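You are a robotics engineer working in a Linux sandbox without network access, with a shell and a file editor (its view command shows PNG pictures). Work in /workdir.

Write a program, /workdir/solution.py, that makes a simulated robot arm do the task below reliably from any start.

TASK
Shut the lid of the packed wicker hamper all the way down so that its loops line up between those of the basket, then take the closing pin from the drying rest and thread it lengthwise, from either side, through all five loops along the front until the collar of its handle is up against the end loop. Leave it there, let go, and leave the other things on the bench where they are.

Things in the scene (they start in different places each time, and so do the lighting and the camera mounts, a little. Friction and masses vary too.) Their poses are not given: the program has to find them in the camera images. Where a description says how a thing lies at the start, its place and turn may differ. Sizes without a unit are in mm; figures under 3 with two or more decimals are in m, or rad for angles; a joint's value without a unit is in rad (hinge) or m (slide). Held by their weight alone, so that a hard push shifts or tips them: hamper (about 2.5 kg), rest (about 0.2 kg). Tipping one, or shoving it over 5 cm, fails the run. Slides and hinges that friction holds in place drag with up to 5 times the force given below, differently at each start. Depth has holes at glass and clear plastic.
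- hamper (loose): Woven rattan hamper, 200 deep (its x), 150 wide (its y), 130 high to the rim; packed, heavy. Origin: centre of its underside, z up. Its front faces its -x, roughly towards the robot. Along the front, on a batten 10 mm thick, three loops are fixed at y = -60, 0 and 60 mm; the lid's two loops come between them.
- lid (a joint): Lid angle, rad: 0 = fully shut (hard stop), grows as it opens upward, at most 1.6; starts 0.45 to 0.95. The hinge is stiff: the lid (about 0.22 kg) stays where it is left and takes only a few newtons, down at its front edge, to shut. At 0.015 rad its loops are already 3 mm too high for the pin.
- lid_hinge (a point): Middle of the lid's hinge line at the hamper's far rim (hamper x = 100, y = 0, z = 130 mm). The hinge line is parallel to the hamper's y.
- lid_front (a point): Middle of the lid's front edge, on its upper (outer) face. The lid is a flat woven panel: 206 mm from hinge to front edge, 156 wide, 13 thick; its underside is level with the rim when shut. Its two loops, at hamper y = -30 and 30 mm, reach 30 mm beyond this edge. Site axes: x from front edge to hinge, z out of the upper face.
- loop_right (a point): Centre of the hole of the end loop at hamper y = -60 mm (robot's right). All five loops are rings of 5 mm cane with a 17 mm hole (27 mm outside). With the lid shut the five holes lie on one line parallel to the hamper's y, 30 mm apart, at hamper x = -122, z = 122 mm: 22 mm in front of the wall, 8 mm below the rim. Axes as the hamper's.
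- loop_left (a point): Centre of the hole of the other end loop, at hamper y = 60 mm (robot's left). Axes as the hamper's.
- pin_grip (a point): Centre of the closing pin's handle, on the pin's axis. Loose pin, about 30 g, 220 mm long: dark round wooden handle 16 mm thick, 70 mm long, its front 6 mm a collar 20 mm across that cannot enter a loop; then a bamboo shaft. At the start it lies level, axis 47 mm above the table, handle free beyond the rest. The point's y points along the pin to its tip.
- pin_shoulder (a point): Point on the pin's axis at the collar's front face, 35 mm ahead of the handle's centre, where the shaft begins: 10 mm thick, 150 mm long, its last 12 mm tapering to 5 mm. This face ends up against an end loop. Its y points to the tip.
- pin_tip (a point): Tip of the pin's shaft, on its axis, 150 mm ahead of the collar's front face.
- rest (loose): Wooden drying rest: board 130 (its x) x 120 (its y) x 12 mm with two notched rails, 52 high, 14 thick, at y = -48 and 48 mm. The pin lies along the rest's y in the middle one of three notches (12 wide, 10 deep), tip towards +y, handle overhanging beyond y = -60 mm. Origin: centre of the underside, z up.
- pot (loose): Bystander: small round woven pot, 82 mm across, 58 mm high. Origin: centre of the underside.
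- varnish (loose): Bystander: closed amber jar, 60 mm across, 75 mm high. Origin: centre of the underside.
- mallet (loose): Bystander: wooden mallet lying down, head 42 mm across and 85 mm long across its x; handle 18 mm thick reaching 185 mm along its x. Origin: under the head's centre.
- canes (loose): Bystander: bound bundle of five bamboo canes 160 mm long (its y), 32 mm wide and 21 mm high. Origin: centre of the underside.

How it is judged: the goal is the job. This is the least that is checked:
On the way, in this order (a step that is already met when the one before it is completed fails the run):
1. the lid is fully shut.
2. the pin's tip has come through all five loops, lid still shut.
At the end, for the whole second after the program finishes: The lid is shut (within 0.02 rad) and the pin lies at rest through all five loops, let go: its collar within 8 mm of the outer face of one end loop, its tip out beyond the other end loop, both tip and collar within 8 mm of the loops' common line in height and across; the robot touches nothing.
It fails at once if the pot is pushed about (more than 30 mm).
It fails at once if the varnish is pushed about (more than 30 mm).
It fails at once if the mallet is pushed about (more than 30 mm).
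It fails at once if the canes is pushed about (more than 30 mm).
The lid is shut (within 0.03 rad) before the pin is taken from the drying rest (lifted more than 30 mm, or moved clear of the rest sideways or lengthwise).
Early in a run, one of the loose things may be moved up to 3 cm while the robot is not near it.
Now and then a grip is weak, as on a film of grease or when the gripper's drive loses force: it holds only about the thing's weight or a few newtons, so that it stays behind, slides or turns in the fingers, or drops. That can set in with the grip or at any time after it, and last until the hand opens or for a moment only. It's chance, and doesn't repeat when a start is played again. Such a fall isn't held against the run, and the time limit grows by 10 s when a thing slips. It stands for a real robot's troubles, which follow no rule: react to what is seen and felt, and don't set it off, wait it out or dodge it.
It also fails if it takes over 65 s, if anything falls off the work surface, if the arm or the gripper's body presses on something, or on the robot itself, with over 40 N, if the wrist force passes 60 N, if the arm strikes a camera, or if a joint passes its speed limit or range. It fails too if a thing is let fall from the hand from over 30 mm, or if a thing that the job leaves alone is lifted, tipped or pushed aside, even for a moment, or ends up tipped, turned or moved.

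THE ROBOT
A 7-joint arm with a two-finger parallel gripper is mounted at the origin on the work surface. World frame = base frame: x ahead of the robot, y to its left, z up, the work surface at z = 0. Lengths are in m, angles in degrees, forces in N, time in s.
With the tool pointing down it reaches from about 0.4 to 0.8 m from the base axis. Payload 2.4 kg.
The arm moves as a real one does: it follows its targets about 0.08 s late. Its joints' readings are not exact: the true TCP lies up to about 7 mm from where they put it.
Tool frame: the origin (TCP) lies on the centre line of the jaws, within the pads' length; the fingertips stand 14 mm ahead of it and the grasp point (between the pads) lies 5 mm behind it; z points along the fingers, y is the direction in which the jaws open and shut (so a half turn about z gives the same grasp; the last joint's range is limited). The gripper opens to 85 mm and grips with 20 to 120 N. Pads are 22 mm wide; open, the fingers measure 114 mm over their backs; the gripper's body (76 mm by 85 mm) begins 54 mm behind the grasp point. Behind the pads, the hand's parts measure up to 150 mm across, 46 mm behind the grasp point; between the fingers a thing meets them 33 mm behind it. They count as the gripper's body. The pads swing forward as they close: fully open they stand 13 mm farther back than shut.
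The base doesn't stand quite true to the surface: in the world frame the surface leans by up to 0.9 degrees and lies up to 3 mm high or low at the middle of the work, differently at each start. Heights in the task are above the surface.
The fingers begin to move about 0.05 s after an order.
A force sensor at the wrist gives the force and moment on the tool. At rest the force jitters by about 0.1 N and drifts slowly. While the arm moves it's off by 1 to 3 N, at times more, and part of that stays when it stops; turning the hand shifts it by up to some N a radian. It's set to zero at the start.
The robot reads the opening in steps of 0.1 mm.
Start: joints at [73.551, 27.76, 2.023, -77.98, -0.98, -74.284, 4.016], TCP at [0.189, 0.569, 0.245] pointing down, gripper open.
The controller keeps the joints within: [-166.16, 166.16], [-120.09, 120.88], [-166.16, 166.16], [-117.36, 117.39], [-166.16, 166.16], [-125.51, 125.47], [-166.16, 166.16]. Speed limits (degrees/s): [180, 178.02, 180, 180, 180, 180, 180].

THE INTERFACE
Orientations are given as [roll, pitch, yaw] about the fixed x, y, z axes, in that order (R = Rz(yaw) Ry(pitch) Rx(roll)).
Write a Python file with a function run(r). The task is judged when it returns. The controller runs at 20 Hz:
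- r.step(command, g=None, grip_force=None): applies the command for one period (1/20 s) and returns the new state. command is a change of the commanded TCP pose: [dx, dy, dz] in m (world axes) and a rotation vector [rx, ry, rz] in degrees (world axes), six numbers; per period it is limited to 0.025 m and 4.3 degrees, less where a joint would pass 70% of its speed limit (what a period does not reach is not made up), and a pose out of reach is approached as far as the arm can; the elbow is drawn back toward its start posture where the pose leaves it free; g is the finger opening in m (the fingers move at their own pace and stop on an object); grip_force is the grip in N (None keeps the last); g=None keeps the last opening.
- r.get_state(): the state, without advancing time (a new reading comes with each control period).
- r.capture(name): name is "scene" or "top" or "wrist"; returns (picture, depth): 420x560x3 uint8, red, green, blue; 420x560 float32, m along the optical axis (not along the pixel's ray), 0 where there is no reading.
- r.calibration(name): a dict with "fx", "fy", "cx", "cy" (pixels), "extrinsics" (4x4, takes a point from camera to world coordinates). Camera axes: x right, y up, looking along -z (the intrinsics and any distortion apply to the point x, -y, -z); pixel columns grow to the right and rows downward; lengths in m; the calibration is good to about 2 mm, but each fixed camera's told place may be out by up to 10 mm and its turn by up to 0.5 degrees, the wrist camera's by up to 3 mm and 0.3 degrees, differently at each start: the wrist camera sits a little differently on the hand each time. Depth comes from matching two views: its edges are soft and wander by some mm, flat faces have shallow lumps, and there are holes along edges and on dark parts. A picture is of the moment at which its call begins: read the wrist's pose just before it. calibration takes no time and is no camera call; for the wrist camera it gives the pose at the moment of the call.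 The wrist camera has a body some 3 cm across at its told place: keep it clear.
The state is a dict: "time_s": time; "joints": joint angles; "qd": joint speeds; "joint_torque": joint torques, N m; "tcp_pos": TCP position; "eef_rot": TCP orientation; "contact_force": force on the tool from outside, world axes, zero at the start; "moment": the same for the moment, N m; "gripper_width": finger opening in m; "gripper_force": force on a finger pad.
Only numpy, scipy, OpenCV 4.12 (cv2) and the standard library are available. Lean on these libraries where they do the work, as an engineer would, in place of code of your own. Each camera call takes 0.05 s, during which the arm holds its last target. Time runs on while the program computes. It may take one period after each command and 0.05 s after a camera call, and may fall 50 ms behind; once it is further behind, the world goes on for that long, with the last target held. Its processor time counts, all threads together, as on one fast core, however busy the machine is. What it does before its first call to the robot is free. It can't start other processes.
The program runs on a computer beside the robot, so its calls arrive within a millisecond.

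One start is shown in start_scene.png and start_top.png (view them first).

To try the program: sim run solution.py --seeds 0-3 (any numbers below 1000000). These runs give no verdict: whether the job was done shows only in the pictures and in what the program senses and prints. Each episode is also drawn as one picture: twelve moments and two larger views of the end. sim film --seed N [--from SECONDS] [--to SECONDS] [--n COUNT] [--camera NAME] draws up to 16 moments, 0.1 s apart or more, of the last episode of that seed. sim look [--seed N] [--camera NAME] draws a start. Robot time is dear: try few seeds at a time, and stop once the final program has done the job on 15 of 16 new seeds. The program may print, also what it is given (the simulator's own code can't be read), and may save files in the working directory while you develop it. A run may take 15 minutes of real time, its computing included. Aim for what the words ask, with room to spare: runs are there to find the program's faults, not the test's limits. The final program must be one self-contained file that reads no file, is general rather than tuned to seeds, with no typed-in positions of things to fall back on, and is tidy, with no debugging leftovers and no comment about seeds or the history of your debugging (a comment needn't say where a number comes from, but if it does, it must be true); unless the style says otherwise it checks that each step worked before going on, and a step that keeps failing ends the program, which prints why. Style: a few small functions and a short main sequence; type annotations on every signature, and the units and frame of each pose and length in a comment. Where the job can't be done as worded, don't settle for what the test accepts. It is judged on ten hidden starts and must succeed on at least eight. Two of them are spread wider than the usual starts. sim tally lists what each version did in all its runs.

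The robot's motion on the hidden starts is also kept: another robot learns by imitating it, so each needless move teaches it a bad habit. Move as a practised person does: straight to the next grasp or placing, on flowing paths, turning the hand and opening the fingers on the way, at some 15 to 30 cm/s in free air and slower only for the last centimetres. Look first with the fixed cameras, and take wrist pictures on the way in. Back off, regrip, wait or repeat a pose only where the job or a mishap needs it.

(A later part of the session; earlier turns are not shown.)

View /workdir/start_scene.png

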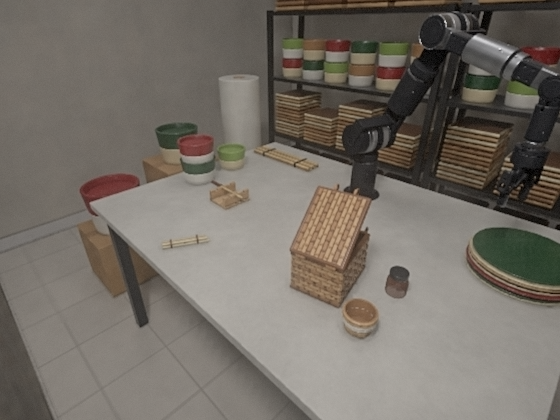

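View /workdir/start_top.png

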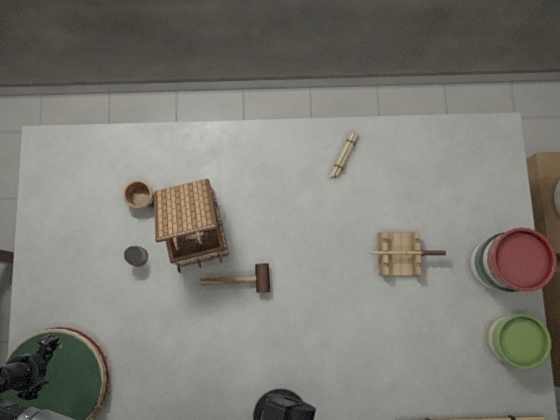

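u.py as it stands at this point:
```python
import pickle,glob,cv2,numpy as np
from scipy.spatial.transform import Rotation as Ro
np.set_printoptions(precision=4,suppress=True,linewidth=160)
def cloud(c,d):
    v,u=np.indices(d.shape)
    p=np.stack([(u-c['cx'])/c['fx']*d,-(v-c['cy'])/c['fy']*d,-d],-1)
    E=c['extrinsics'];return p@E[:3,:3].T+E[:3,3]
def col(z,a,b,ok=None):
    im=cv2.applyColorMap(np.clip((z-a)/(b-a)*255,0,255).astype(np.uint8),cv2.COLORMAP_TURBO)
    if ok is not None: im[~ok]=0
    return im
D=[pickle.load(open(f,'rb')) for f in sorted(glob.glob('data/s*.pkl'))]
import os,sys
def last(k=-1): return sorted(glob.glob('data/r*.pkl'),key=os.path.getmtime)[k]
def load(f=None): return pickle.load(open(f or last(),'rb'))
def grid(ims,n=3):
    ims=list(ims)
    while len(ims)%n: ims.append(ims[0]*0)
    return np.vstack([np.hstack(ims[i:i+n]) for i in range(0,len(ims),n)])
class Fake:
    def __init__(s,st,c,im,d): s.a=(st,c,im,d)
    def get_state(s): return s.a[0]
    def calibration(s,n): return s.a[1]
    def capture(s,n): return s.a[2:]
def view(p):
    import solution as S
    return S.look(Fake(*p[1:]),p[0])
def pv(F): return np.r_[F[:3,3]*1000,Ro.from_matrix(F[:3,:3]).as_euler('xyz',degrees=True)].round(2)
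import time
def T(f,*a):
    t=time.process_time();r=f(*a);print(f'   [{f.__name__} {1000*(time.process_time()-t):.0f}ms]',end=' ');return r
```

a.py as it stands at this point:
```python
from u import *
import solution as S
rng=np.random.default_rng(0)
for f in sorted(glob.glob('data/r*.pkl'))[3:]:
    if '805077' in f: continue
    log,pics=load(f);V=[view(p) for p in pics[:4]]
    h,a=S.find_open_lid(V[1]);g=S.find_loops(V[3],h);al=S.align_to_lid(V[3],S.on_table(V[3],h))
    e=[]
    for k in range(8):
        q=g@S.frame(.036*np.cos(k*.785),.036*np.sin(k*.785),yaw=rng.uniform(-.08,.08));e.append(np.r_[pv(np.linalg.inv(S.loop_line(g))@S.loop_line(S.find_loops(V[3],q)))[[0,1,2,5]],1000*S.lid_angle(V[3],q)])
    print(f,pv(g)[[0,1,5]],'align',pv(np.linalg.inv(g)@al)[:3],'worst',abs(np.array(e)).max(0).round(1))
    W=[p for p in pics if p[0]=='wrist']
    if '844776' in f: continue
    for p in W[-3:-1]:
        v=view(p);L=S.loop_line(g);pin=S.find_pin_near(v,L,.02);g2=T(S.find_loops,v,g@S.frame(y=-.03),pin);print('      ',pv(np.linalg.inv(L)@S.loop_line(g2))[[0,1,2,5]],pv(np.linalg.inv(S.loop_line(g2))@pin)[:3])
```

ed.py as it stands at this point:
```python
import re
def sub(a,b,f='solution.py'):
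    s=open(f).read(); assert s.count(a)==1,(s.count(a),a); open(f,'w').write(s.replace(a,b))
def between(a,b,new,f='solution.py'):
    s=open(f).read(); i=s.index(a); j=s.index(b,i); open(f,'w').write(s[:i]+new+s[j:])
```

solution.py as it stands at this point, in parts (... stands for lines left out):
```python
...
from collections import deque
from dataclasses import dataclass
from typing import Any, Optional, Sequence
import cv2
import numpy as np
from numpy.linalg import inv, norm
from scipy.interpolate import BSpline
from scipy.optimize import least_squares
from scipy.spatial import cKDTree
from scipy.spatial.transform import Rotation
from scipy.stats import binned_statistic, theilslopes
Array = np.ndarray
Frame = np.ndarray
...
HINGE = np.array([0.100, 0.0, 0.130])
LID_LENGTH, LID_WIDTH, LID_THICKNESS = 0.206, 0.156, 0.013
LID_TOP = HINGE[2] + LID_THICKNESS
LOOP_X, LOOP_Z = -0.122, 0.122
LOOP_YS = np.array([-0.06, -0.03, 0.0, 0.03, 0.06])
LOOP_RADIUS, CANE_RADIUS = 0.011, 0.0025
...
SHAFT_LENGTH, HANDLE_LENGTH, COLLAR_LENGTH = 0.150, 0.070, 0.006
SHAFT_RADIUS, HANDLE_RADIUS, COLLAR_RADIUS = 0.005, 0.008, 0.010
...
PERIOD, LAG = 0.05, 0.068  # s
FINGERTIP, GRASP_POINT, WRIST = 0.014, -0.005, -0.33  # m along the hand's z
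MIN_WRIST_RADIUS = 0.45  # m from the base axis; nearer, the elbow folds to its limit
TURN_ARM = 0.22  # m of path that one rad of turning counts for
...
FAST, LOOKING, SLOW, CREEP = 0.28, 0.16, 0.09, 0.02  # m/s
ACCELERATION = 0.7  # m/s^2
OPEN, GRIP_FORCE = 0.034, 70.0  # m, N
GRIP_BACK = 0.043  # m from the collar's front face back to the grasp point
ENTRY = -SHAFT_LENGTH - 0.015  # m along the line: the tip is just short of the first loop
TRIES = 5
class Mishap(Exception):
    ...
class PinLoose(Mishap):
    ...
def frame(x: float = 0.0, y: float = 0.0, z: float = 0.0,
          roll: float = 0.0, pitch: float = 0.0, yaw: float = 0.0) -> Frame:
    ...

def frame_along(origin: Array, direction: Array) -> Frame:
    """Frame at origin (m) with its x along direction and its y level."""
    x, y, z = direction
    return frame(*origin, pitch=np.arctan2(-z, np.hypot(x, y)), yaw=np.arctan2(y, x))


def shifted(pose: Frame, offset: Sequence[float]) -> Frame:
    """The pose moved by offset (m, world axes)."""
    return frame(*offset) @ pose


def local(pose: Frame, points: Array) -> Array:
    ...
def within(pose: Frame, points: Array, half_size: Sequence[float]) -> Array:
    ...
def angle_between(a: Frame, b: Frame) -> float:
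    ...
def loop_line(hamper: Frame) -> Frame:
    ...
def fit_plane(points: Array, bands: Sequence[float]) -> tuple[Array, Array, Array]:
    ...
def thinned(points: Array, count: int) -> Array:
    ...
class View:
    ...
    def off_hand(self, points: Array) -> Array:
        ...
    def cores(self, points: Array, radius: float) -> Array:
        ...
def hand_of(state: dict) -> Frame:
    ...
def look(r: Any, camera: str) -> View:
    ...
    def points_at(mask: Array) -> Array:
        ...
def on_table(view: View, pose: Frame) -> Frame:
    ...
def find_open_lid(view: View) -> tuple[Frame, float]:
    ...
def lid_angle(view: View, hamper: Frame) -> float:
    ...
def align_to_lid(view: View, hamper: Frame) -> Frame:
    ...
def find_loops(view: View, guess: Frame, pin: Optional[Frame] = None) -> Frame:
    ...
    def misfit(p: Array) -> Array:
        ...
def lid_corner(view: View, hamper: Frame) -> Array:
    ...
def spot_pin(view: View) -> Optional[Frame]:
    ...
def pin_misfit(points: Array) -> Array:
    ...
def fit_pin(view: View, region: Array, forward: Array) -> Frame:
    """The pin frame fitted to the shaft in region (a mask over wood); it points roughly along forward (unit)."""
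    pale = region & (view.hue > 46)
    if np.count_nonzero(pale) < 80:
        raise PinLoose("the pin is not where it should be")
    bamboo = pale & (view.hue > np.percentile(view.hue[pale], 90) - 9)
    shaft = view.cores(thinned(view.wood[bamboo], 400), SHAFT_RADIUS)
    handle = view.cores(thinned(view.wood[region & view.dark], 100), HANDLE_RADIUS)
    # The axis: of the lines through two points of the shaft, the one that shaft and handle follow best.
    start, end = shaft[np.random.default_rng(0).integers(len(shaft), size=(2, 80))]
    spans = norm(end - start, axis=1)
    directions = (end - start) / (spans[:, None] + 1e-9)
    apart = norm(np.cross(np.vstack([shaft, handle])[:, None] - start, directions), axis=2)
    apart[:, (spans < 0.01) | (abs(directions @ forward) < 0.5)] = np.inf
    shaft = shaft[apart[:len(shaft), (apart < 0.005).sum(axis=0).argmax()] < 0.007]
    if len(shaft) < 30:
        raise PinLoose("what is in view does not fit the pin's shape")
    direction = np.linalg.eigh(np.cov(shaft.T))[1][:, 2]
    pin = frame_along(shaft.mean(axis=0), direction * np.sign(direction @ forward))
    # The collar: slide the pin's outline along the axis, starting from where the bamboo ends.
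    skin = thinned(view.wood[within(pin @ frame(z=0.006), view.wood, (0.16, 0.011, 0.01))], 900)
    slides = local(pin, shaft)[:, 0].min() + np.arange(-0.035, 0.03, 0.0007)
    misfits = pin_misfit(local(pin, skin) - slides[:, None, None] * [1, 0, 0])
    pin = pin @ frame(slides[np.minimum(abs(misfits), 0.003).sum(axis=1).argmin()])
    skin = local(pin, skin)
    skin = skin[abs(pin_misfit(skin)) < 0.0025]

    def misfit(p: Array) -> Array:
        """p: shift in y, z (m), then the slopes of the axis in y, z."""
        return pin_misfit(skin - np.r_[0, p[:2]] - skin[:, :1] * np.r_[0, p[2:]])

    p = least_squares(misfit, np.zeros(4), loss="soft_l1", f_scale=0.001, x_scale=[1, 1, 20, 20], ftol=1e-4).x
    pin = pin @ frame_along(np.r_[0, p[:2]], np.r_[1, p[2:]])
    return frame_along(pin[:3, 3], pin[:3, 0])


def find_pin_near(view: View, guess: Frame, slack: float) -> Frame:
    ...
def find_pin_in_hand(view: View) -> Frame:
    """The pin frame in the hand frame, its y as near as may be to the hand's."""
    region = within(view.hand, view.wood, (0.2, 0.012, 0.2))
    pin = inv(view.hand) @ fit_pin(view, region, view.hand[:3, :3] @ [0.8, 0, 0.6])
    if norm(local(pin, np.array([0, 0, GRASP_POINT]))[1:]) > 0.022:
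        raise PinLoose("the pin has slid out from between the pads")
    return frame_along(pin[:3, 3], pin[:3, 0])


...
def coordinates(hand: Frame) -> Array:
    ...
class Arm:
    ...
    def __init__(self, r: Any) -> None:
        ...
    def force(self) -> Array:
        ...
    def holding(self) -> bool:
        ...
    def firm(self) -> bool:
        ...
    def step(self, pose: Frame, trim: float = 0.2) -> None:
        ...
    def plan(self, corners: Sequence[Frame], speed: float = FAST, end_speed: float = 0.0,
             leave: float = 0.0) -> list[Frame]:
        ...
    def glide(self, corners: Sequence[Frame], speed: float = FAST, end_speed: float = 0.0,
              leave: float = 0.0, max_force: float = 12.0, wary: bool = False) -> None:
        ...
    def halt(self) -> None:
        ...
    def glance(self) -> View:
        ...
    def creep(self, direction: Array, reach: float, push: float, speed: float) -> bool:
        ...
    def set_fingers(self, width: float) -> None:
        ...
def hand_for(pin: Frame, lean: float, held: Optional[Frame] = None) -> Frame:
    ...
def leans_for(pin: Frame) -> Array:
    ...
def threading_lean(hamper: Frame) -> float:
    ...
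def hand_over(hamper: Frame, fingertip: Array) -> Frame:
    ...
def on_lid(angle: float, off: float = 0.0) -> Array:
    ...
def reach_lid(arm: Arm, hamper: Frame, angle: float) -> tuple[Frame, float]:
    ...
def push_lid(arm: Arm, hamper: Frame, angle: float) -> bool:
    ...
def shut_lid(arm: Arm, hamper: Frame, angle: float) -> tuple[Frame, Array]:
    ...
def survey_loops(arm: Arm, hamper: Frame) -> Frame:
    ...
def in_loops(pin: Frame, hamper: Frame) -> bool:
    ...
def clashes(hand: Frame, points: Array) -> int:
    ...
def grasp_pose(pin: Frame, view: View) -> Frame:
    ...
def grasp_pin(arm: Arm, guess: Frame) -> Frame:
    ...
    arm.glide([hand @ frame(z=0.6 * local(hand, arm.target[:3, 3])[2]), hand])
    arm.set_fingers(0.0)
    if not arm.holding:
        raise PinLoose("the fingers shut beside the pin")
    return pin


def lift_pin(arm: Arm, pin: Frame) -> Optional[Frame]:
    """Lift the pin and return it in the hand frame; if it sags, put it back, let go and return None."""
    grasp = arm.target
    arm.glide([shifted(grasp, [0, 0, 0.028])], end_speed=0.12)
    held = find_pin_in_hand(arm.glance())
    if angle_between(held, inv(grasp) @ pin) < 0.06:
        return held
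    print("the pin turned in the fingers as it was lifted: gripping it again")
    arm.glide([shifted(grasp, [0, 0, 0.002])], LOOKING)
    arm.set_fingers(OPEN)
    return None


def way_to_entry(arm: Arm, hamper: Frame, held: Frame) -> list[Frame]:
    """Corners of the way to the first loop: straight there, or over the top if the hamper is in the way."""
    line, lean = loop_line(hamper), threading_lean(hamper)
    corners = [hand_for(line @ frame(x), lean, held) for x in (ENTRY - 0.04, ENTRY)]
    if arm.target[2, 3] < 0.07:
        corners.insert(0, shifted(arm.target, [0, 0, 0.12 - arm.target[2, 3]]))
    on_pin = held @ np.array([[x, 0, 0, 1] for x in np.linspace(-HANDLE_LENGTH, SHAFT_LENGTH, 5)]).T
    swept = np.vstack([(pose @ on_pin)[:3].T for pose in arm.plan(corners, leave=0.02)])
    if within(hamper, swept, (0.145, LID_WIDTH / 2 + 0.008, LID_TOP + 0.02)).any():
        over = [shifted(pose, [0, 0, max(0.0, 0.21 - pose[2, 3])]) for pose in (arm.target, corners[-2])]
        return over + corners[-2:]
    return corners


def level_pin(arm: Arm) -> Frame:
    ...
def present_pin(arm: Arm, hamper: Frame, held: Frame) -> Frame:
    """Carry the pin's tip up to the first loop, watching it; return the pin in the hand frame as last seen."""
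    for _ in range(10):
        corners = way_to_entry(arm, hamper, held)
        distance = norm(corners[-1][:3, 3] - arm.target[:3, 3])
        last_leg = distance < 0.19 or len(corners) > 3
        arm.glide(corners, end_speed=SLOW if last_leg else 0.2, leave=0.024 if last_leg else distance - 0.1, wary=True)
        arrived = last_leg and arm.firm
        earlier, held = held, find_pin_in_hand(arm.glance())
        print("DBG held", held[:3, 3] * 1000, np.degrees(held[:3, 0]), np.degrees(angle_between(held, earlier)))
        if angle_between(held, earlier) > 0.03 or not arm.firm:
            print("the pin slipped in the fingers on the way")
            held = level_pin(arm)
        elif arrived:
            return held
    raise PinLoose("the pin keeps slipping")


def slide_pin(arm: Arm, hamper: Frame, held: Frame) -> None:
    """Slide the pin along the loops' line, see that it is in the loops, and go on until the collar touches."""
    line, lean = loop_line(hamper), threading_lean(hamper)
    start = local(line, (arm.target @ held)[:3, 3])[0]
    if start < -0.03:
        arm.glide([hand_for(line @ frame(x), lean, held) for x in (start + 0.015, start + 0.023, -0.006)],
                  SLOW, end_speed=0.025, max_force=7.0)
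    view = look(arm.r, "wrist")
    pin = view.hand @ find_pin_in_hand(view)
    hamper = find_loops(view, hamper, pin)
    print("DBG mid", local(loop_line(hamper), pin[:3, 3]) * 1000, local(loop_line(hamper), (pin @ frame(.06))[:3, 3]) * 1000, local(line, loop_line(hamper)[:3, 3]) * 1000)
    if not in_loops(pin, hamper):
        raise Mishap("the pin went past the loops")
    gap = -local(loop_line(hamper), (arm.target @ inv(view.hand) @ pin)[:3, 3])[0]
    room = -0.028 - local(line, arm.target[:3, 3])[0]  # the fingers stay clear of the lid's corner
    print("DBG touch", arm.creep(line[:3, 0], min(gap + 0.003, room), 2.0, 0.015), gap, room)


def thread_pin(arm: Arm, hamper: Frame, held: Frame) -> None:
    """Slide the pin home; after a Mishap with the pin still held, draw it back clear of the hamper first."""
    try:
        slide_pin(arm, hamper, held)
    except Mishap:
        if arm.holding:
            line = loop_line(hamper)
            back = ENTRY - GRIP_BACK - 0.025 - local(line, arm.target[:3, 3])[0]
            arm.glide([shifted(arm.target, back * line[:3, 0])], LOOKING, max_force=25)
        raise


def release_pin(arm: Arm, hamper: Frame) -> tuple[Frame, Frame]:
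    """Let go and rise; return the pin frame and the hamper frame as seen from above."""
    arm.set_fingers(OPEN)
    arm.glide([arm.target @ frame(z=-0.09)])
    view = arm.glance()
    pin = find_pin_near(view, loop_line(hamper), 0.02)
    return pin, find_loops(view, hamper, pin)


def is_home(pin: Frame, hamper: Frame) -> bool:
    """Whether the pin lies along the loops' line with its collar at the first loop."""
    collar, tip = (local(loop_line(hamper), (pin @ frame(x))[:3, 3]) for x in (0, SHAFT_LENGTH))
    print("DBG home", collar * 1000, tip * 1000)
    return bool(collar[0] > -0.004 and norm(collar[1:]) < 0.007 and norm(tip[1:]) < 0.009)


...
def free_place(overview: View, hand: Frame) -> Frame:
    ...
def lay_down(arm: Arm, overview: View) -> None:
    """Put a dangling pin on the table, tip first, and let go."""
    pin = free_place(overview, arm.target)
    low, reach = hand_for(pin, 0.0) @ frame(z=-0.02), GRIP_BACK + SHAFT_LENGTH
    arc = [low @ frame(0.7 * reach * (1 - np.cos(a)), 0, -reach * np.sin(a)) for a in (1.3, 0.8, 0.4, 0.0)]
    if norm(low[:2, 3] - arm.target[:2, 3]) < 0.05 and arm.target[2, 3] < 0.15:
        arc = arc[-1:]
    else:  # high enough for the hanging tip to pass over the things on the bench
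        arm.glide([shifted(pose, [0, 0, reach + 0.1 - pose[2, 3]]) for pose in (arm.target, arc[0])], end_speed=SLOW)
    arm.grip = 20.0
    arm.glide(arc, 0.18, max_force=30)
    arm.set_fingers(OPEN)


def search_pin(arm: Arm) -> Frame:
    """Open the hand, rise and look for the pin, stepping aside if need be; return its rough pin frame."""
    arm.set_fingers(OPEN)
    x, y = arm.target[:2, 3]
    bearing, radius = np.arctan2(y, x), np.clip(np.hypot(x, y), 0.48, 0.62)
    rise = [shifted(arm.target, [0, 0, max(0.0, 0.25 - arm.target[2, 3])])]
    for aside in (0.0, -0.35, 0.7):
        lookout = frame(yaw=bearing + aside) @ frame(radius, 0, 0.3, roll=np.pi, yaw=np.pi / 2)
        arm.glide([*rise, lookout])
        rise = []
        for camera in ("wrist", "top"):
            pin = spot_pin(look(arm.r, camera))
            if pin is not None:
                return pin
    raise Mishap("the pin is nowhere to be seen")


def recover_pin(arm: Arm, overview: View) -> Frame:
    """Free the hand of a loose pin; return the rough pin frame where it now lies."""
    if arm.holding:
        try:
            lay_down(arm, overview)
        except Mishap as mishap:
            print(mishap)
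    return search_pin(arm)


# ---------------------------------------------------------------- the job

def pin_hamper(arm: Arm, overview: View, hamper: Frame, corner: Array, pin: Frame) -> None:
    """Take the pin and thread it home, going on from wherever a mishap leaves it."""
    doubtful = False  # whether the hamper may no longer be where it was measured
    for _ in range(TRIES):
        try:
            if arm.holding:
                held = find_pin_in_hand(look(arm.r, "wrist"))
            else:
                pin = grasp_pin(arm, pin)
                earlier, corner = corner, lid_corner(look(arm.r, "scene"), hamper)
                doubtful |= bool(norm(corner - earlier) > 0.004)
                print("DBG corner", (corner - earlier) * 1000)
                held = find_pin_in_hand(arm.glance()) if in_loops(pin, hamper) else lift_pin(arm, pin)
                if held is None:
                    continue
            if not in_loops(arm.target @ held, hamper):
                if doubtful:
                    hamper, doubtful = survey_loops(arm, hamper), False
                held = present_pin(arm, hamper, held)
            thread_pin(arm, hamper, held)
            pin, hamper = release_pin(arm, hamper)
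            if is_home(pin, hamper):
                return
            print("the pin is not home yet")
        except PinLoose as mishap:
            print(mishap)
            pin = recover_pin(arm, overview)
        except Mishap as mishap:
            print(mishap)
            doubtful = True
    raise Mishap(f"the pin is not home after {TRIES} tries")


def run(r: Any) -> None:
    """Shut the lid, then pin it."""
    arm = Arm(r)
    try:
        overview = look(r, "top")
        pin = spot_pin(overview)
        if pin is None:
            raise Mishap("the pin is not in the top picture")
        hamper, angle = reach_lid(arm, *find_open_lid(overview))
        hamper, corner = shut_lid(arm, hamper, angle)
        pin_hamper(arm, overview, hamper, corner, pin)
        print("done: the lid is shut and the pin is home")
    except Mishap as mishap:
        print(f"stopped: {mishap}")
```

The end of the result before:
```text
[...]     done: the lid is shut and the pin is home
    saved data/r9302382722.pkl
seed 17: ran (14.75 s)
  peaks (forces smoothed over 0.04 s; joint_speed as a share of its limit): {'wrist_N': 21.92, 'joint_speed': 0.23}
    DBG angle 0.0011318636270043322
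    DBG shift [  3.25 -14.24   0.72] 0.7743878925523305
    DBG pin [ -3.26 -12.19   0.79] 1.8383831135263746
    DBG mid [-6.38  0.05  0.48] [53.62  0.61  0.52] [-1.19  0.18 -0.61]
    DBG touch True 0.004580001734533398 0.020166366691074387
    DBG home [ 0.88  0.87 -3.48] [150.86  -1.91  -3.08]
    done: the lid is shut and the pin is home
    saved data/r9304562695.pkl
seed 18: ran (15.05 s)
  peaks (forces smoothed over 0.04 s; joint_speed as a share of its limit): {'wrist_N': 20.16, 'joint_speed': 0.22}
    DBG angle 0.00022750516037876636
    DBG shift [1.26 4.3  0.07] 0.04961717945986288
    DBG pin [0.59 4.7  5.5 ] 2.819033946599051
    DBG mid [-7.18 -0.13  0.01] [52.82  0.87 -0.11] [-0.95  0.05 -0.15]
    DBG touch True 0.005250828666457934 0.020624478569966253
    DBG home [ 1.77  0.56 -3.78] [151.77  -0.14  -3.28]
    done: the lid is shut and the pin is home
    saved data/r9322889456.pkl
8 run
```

```bash
cd /workdir; cat > a.py <<'E'
from u import *
import subprocess
fs=sorted(glob.glob('data/r9[23]*.pkl'));o=[];b=[]
for f in fs:
    log,pics=load(f);o+=[pics[-3][3][...,::-1]]
    subprocess.run(['python3','show.py',f]);b.append(cv2.resize(cv2.imread('b.png'),None,fx=.55,fy=.55,interpolation=cv2.INTER_AREA))
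cv2.imwrite('a.png',grid(o,4));cv2.imwrite('b.png',grid(b,2))
E
python3 a.py
```

View /workdir/a.png

View /workdir/b.png

```text
gaps [(2.5, 0.1), (4.55, 0.1), (5.3, 0.1), (6.55, 0.1), (7.6, 0.1), (7.95, 0.1), (8.8, 0.1), (11.0, 0.1)]
gaps [(2.35, 0.1), (4.25, 0.1), (5.0, 0.1), (6.75, 0.1), (7.8, 0.1), (8.15, 0.1), (8.85, 0.1), (9.45, 0.1), (11.55, 0.1)]
gaps [(1.85, 0.1), (3.75, 0.1), (4.5, 0.1), (6.95, 0.1), (8.0, 0.1), (8.35, 0.1), (9.2, 0.1), (9.8, 0.1), (10.55, 0.1), (12.65, 0.1)]
gaps [(2.15, 0.1), (4.0, 0.1), (4.75, 0.1), (6.65, 0.1), (7.75, 0.1), (8.1, 0.1), (8.85, 0.1), (9.65, 0.1), (11.75, 0.1)]
gaps [(2.35, 0.1), (4.45, 0.1), (5.2, 0.1), (6.8, 0.1), (7.85, 0.1), (8.2, 0.1), (8.9, 0.1), (9.5, 0.1), (11.55, 0.1)]
gaps [(2.4, 0.1), (4.3, 0.1), (5.05, 0.1), (6.95, 0.1), (8.05, 0.1), (8.4, 0.1), (9.1, 0.1), (9.65, 0.1), (11.75, 0.1)]
gaps [(2.35, 0.1), (4.45, 0.1), (5.2, 0.1), (7.2, 0.1), (8.25, 0.1), (8.6, 0.1), (9.3, 0.1), (10.1, 0.1), (12.15, 0.1)]
gaps [(2.2, 0.1), (4.45, 0.1), (5.2, 0.1), (7.1, 0.1), (8.15, 0.1), (8.5, 0.1), (9.2, 0.1), (9.95, 0.1), (12.05, 0.1)]
```

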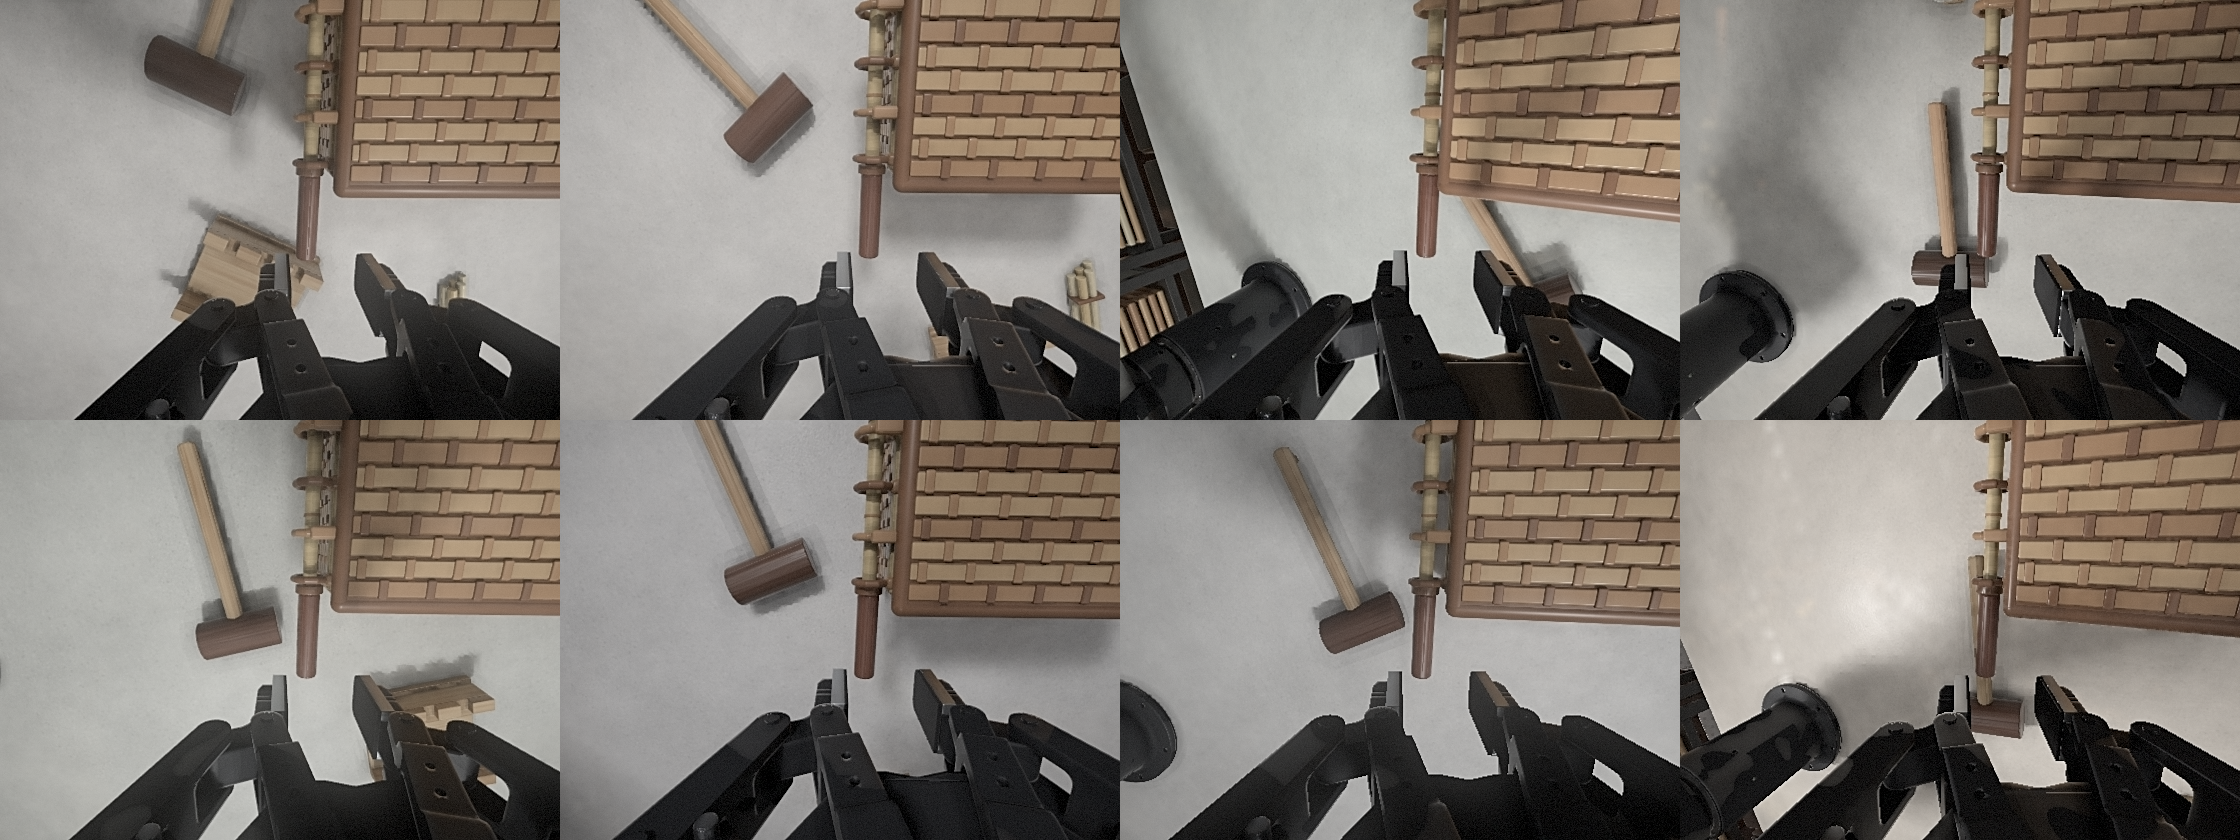

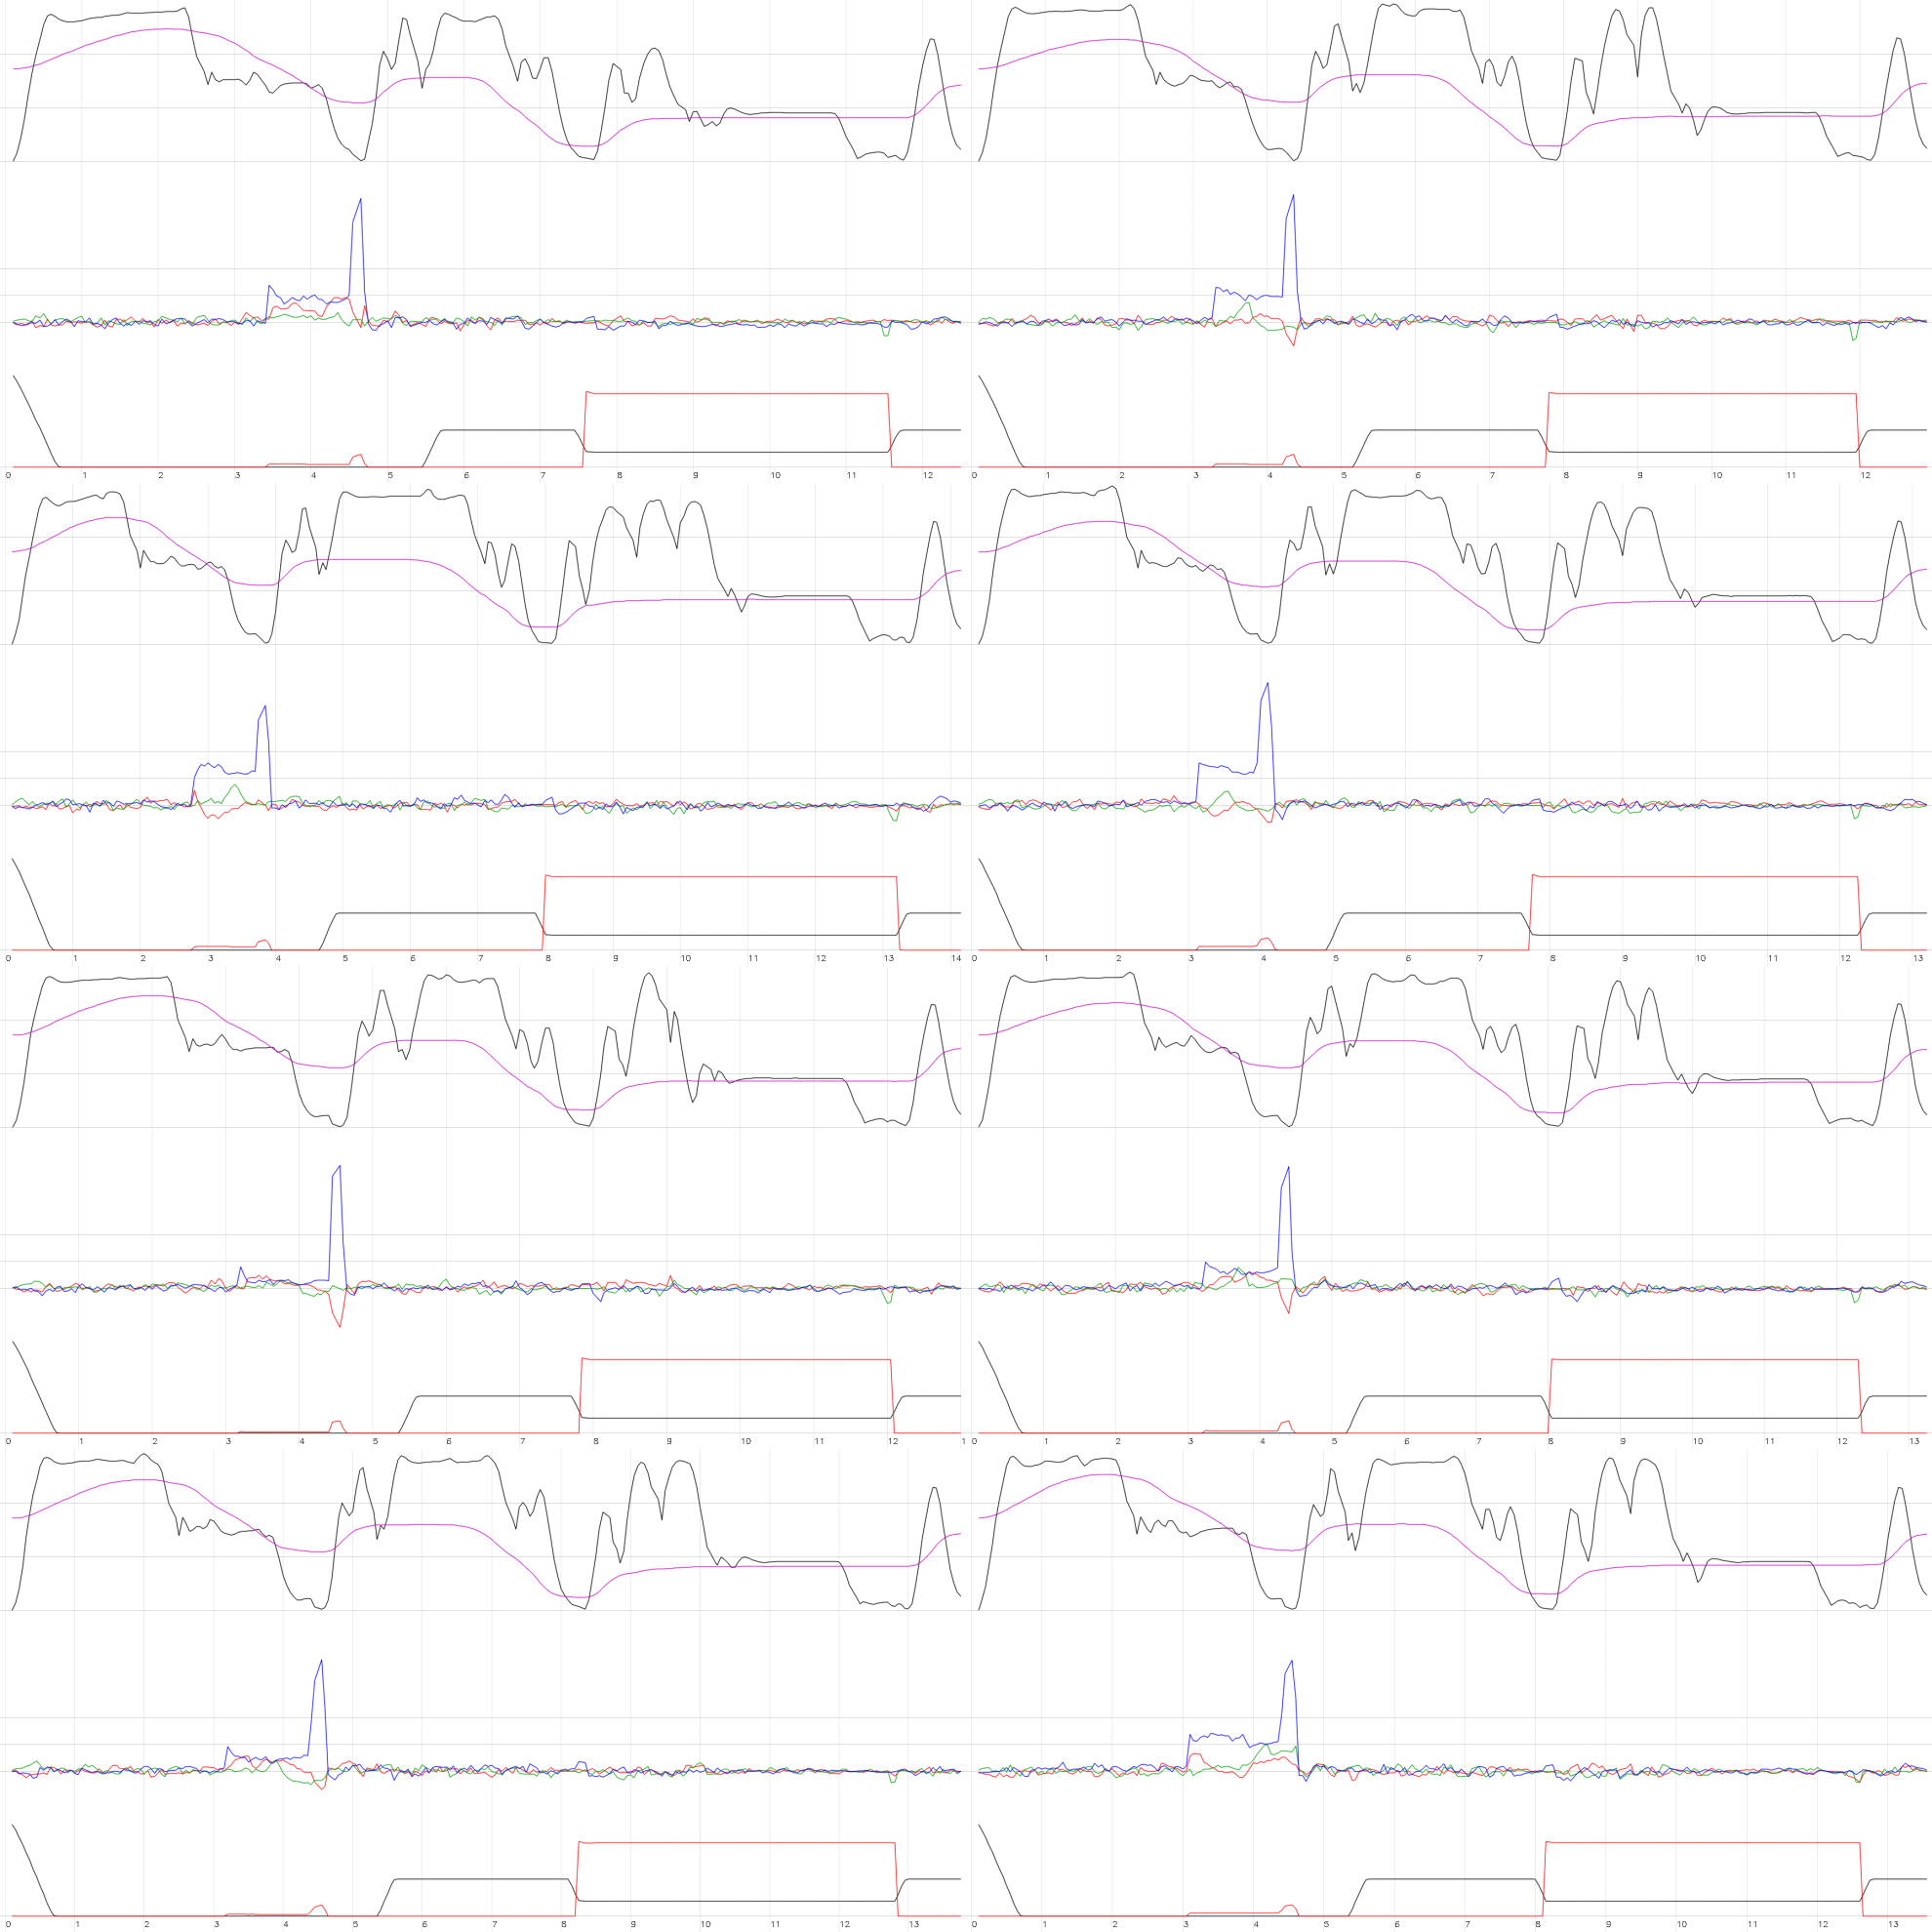

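```bash
cd /workdir; python3 - <<'E'
from ed import *
sub("TRIES = 5","TRIES = 6")
sub("last_leg = distance < 0.19","last_leg = distance < 0.22")
between('def lift_pin','def way_to_entry','''def lift_pin(arm: Arm, pin: Frame) -> Optional[Frame]:
    """Lift the pin and return it in the hand frame; if it sags or stays behind, leave it there and return None."""
    grasp = arm.target
    try:
        arm.glide([shifted(grasp, [0, 0, 0.028])], end_speed=0.12)
        held = find_pin_in_hand(arm.glance())
        if angle_between(held, inv(grasp) @ pin) < 0.06 and arm.firm:
            return held
        print("the pin slipped as it was lifted")
    except PinLoose as mishap:
        print(mishap)
    if arm.holding:
        arm.glide([shifted(grasp, [0, 0, 0.002])], LOOKING)
    arm.set_fingers(OPEN)
    return None


''')
between('def slide_pin','def release_pin','''def slide_pin(arm: Arm, hamper: Frame, held: Frame) -> None:
    """Slide the pin along the loops' line until its collar is nearly there, checking that the tip goes in."""
    line, lean = loop_line(hamper), threading_lean(hamper)
    start = local(line, (arm.target @ held)[:3, 3])[0]
    if start < -SHAFT_LENGTH:
        stations = (start + 0.015, start + 0.023, 0.02 - SHAFT_LENGTH)
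        arm.glide([hand_for(line @ frame(x), lean, held) for x in stations], SLOW, SLOW, max_force=7.0, wary=True)
        view = arm.glance()
        if not in_loops(view.hand @ find_pin_in_hand(view), hamper):
            raise Mishap("the pin's tip did not go into the first loop")
    if start < -0.02:
        arm.glide([hand_for(line @ frame(-0.006), lean, held)], SLOW, end_speed=0.025, max_force=7.0)


def seat_pin(arm: Arm, hamper: Frame) -> None:
    """See that the pin is in the loops, and push on gently until its collar touches."""
    view = arm.glance()
    pin = view.hand @ find_pin_in_hand(view)
    hamper = find_loops(view, hamper, pin)
    if not in_loops(pin, hamper):
        raise Mishap("the pin went past the loops")
    line = loop_line(hamper)
    gap = -local(line, (arm.target @ inv(view.hand) @ pin)[:3, 3])[0]
    room = -0.028 - local(line, arm.target[:3, 3])[0]  # the fingers stay clear of the lid's corner
    arm.creep(line[:3, 0], min(gap + 0.003, room), 2.0, 0.015)


def thread_pin(arm: Arm, hamper: Frame, held: Frame) -> None:
    """Thread the pin home; after a Mishap with the pin still held, first draw it back clear of the hamper."""
    try:
        slide_pin(arm, hamper, held)
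        seat_pin(arm, hamper)
    except Mishap:
        if arm.holding:
            line = loop_line(hamper)
            back = ENTRY - GRIP_BACK - 0.04 - local(line, arm.target[:3, 3])[0]
            arm.glide([shifted(arm.target, back * line[:3, 0])], LOOKING, max_force=25)
        raise


''')
sub("for aside in (0.0, -0.35, 0.7):","for aside in (0.0, -0.45, 0.45):")
between('def pin_hamper','XXXX' if 0 else 'def run(','''def pin_hamper(arm: Arm, overview: View, hamper: Frame, corner: Array) -> None:
    """Take the pin and thread it home, going on from wherever a mishap leaves it."""
    pin, held = overview_pin, None
    doubtful = False  # whether the hamper may no longer be where it was measured
    for _ in range(TRIES):
        try:
            if arm.holding:
                earlier, held = held, level_pin(arm)
                doubtful |= earlier is not None and angle_between(held, earlier) < 0.03  # the pin was not to blame
            else:
                pin = grasp_pin(arm, search_pin(arm) if pin is None else pin)
                earlier, corner = corner, lid_corner(look(arm.r, "scene"), hamper)
                doubtful |= bool(norm(corner - earlier) > 0.004)
                held = level_frame(inv(arm.target) @ pin) if in_loops(pin, hamper) else lift_pin(arm, pin)
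                if held is None:
                    continue
            if not in_loops(arm.target @ held, hamper):
                if doubtful:
                    hamper, doubtful = survey_loops(arm, hamper), False
                held = present_pin(arm, hamper, held)
            thread_pin(arm, hamper, held)
            pin, hamper = release_pin(arm, hamper)
            if is_home(pin, hamper):
                return
            print("the pin is not home yet")
        except Mishap as mishap:
            print(mishap)
            pin = None
            if isinstance(mishap, PinLoose) and arm.holding:
                lay_down(arm, overview)
    raise Mishap(f"the pin is not home after {TRIES} tries")


'''.replace("corner: Array) -> None","corner: Array, pin: Optional[Frame]) -> None").replace("    pin, held = overview_pin, None\n","    held = None  # the pin in the hand frame\n").replace("level_frame(","unrolled("))
between('def recover_pin','# ---------------------------------------------------------------- the job','')
sub('''        if pin is None:
            raise Mishap("the pin is not in the top picture")
''','')
sub('def shifted(','''def unrolled(pose: Frame) -> Frame:
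    """The pose without its roll about its own x, which means nothing for a round pin."""
    return frame_along(pose[:3, 3], pose[:3, 0])


def shifted(''')
sub("    pin = pin @ frame_along(np.r_[0, p[:2]], np.r_[1, p[2:]])\n    return frame_along(pin[:3, 3], pin[:3, 0])","    return unrolled(pin @ frame_along(np.r_[0, p[:2]], np.r_[1, p[2:]]))")
sub("    return frame_along(pin[:3, 3], pin[:3, 0])\n","    return unrolled(pin)\n")
between("    if norm(low[:2, 3] - arm.target[:2, 3]) < 0.05","def search_pin",'''    try:
        if norm(low[:2, 3] - arm.target[:2, 3]) < 0.05 and arm.target[2, 3] < 0.15:
            arc = arc[-1:]
        else:  # high enough for the hanging tip to pass over the things on the bench
            over = [shifted(pose, [0, 0, reach + 0.1 - pose[2, 3]]) for pose in (arm.target, arc[0])]
            arm.glide(over, end_speed=SLOW)
        arm.grip = 20.0
        arm.glide(arc, 0.18, max_force=30)
    except Mishap as mishap:
        print(mishap)
    arm.set_fingers(OPEN)


''')
sub('''    arm.set_fingers(OPEN)
    x, y = arm.target''','''    if arm.width != OPEN:
        arm.set_fingers(OPEN)
    x, y = arm.target''')
s=open('solution.py').read();s=''.join(l for l in s.splitlines(True) if 'DBG' not in l);open('solution.py','w').write(s)
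E
cat >> rec.py <<'E'
_home=is_home
def is_home(pin,hamper):
    print('home',[(local(loop_line(hamper),(pin@frame(x))[:3,3])*1000).round(1).tolist() for x in (0,.15)]); return _home(pin,hamper)
E
mk(){ (cat solution.py rec.py; cat) > dev_$1.py; sim run dev_$1.py --seeds $1 | grep -vE "1 run|printed"; }
mk 19 <<'E'
_s=shut_lid
def shut_lid(a,h,g):
    h,c=_s(a,h,g); return h@frame(0.011,0.01),c
_p=push_lid; _n=[]
def push_lid(arm,h,a):
    if _n: return _p(arm,h,a)
    _n.append(1); t=hand_over(h,np.zeros(3))
    arm.glide([shifted(t,h[:3,:3]@s) for s in (on_lid(a,.05),on_lid(a),on_lid(a*.7))],.15,max_force=30); return False
E
mk 20 <<'E'
FAULT=(0.0,30,0.0162)
_t=slide_pin;_n=[]
def slide_pin(arm,h,held):
    if _n: return _t(arm,h,held)
    _n.append(1); _t(arm,h,held@frame(.035))
def seat_pin(arm,h,_o=seat_pin,_m=[]):
    if _m: return _o(arm,h)
    _m.append(1)
E
mk 21 <<'E'
_t=slide_pin;_n=[]
def slide_pin(arm,h,held):
    global FAULT
    if not _n: _n.append(1); FAULT=(0,30,0.0160)
    _t(arm,h,held)
FAULT=(99,0,0)
E
```

```text
seed 19: ran (20.25 s)
  peaks (forces smoothed over 0.04 s; joint_speed as a share of its limit): {'wrist_N': 22.49, 'joint_speed': 0.26}
    the lid is still 0.384 rad open
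    home [[-16.4, 0.3, -3.8], [133.6, -1.8, -3.5]]
    the pin is not home yet
    home [[1.5, 0.6, -3.4], [151.4, -2.4, -3.1]]
    done: the lid is shut and the pin is home
    saved data/r9532399830.pkl
seed 19 drawn, picture: /workdir/pics/film_37_19.png
seed 20: stopped at 28.85 s: the program stopped with an error, or used up its computing time (28.85 s)
  peaks (forces smoothed over 0.04 s; joint_speed as a share of its limit): {'wrist_N': 23.23, 'joint_speed': 0.24}
    Traceback (most recent call last):
      File "/workdir/dev_20.py", line 854, in run
        _pk.dump((x.log,x.pics),open(f,'wb'))
        ~~~~~~~~^^^^^^^^^^^^^^^^^^^^^^^^^^^^^
    OSError: [Errno 27] File too large
    the pin is nowhere to be seen
    the pin is nowhere to be seen
    the pin is nowhere to be seen
    the pin is nowhere to be seen
    the pin is nowhere to be seen
    the pin is nowhere to be seen
    stopped: the pin is not home after 6 tries
    saved data/r9638942832.pkl
seed 20 drawn, picture: /workdir/pics/film_38_20.png
seed 21: ran (24.4 s)
  peaks (forces smoothed over 0.04 s; joint_speed as a share of its limit): {'wrist_N': 23.12, 'joint_speed': 0.29}
    the pin's tip did not go into the first loop
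    the pin is not where it should be
    home [[1.2, 0.7, -3.3], [151.2, -1.8, -2.9]]
    done: the lid is shut and the pin is home
    saved data/r9720304951.pkl
seed 21 drawn, picture: /workdir/pics/film_39_21.png
```

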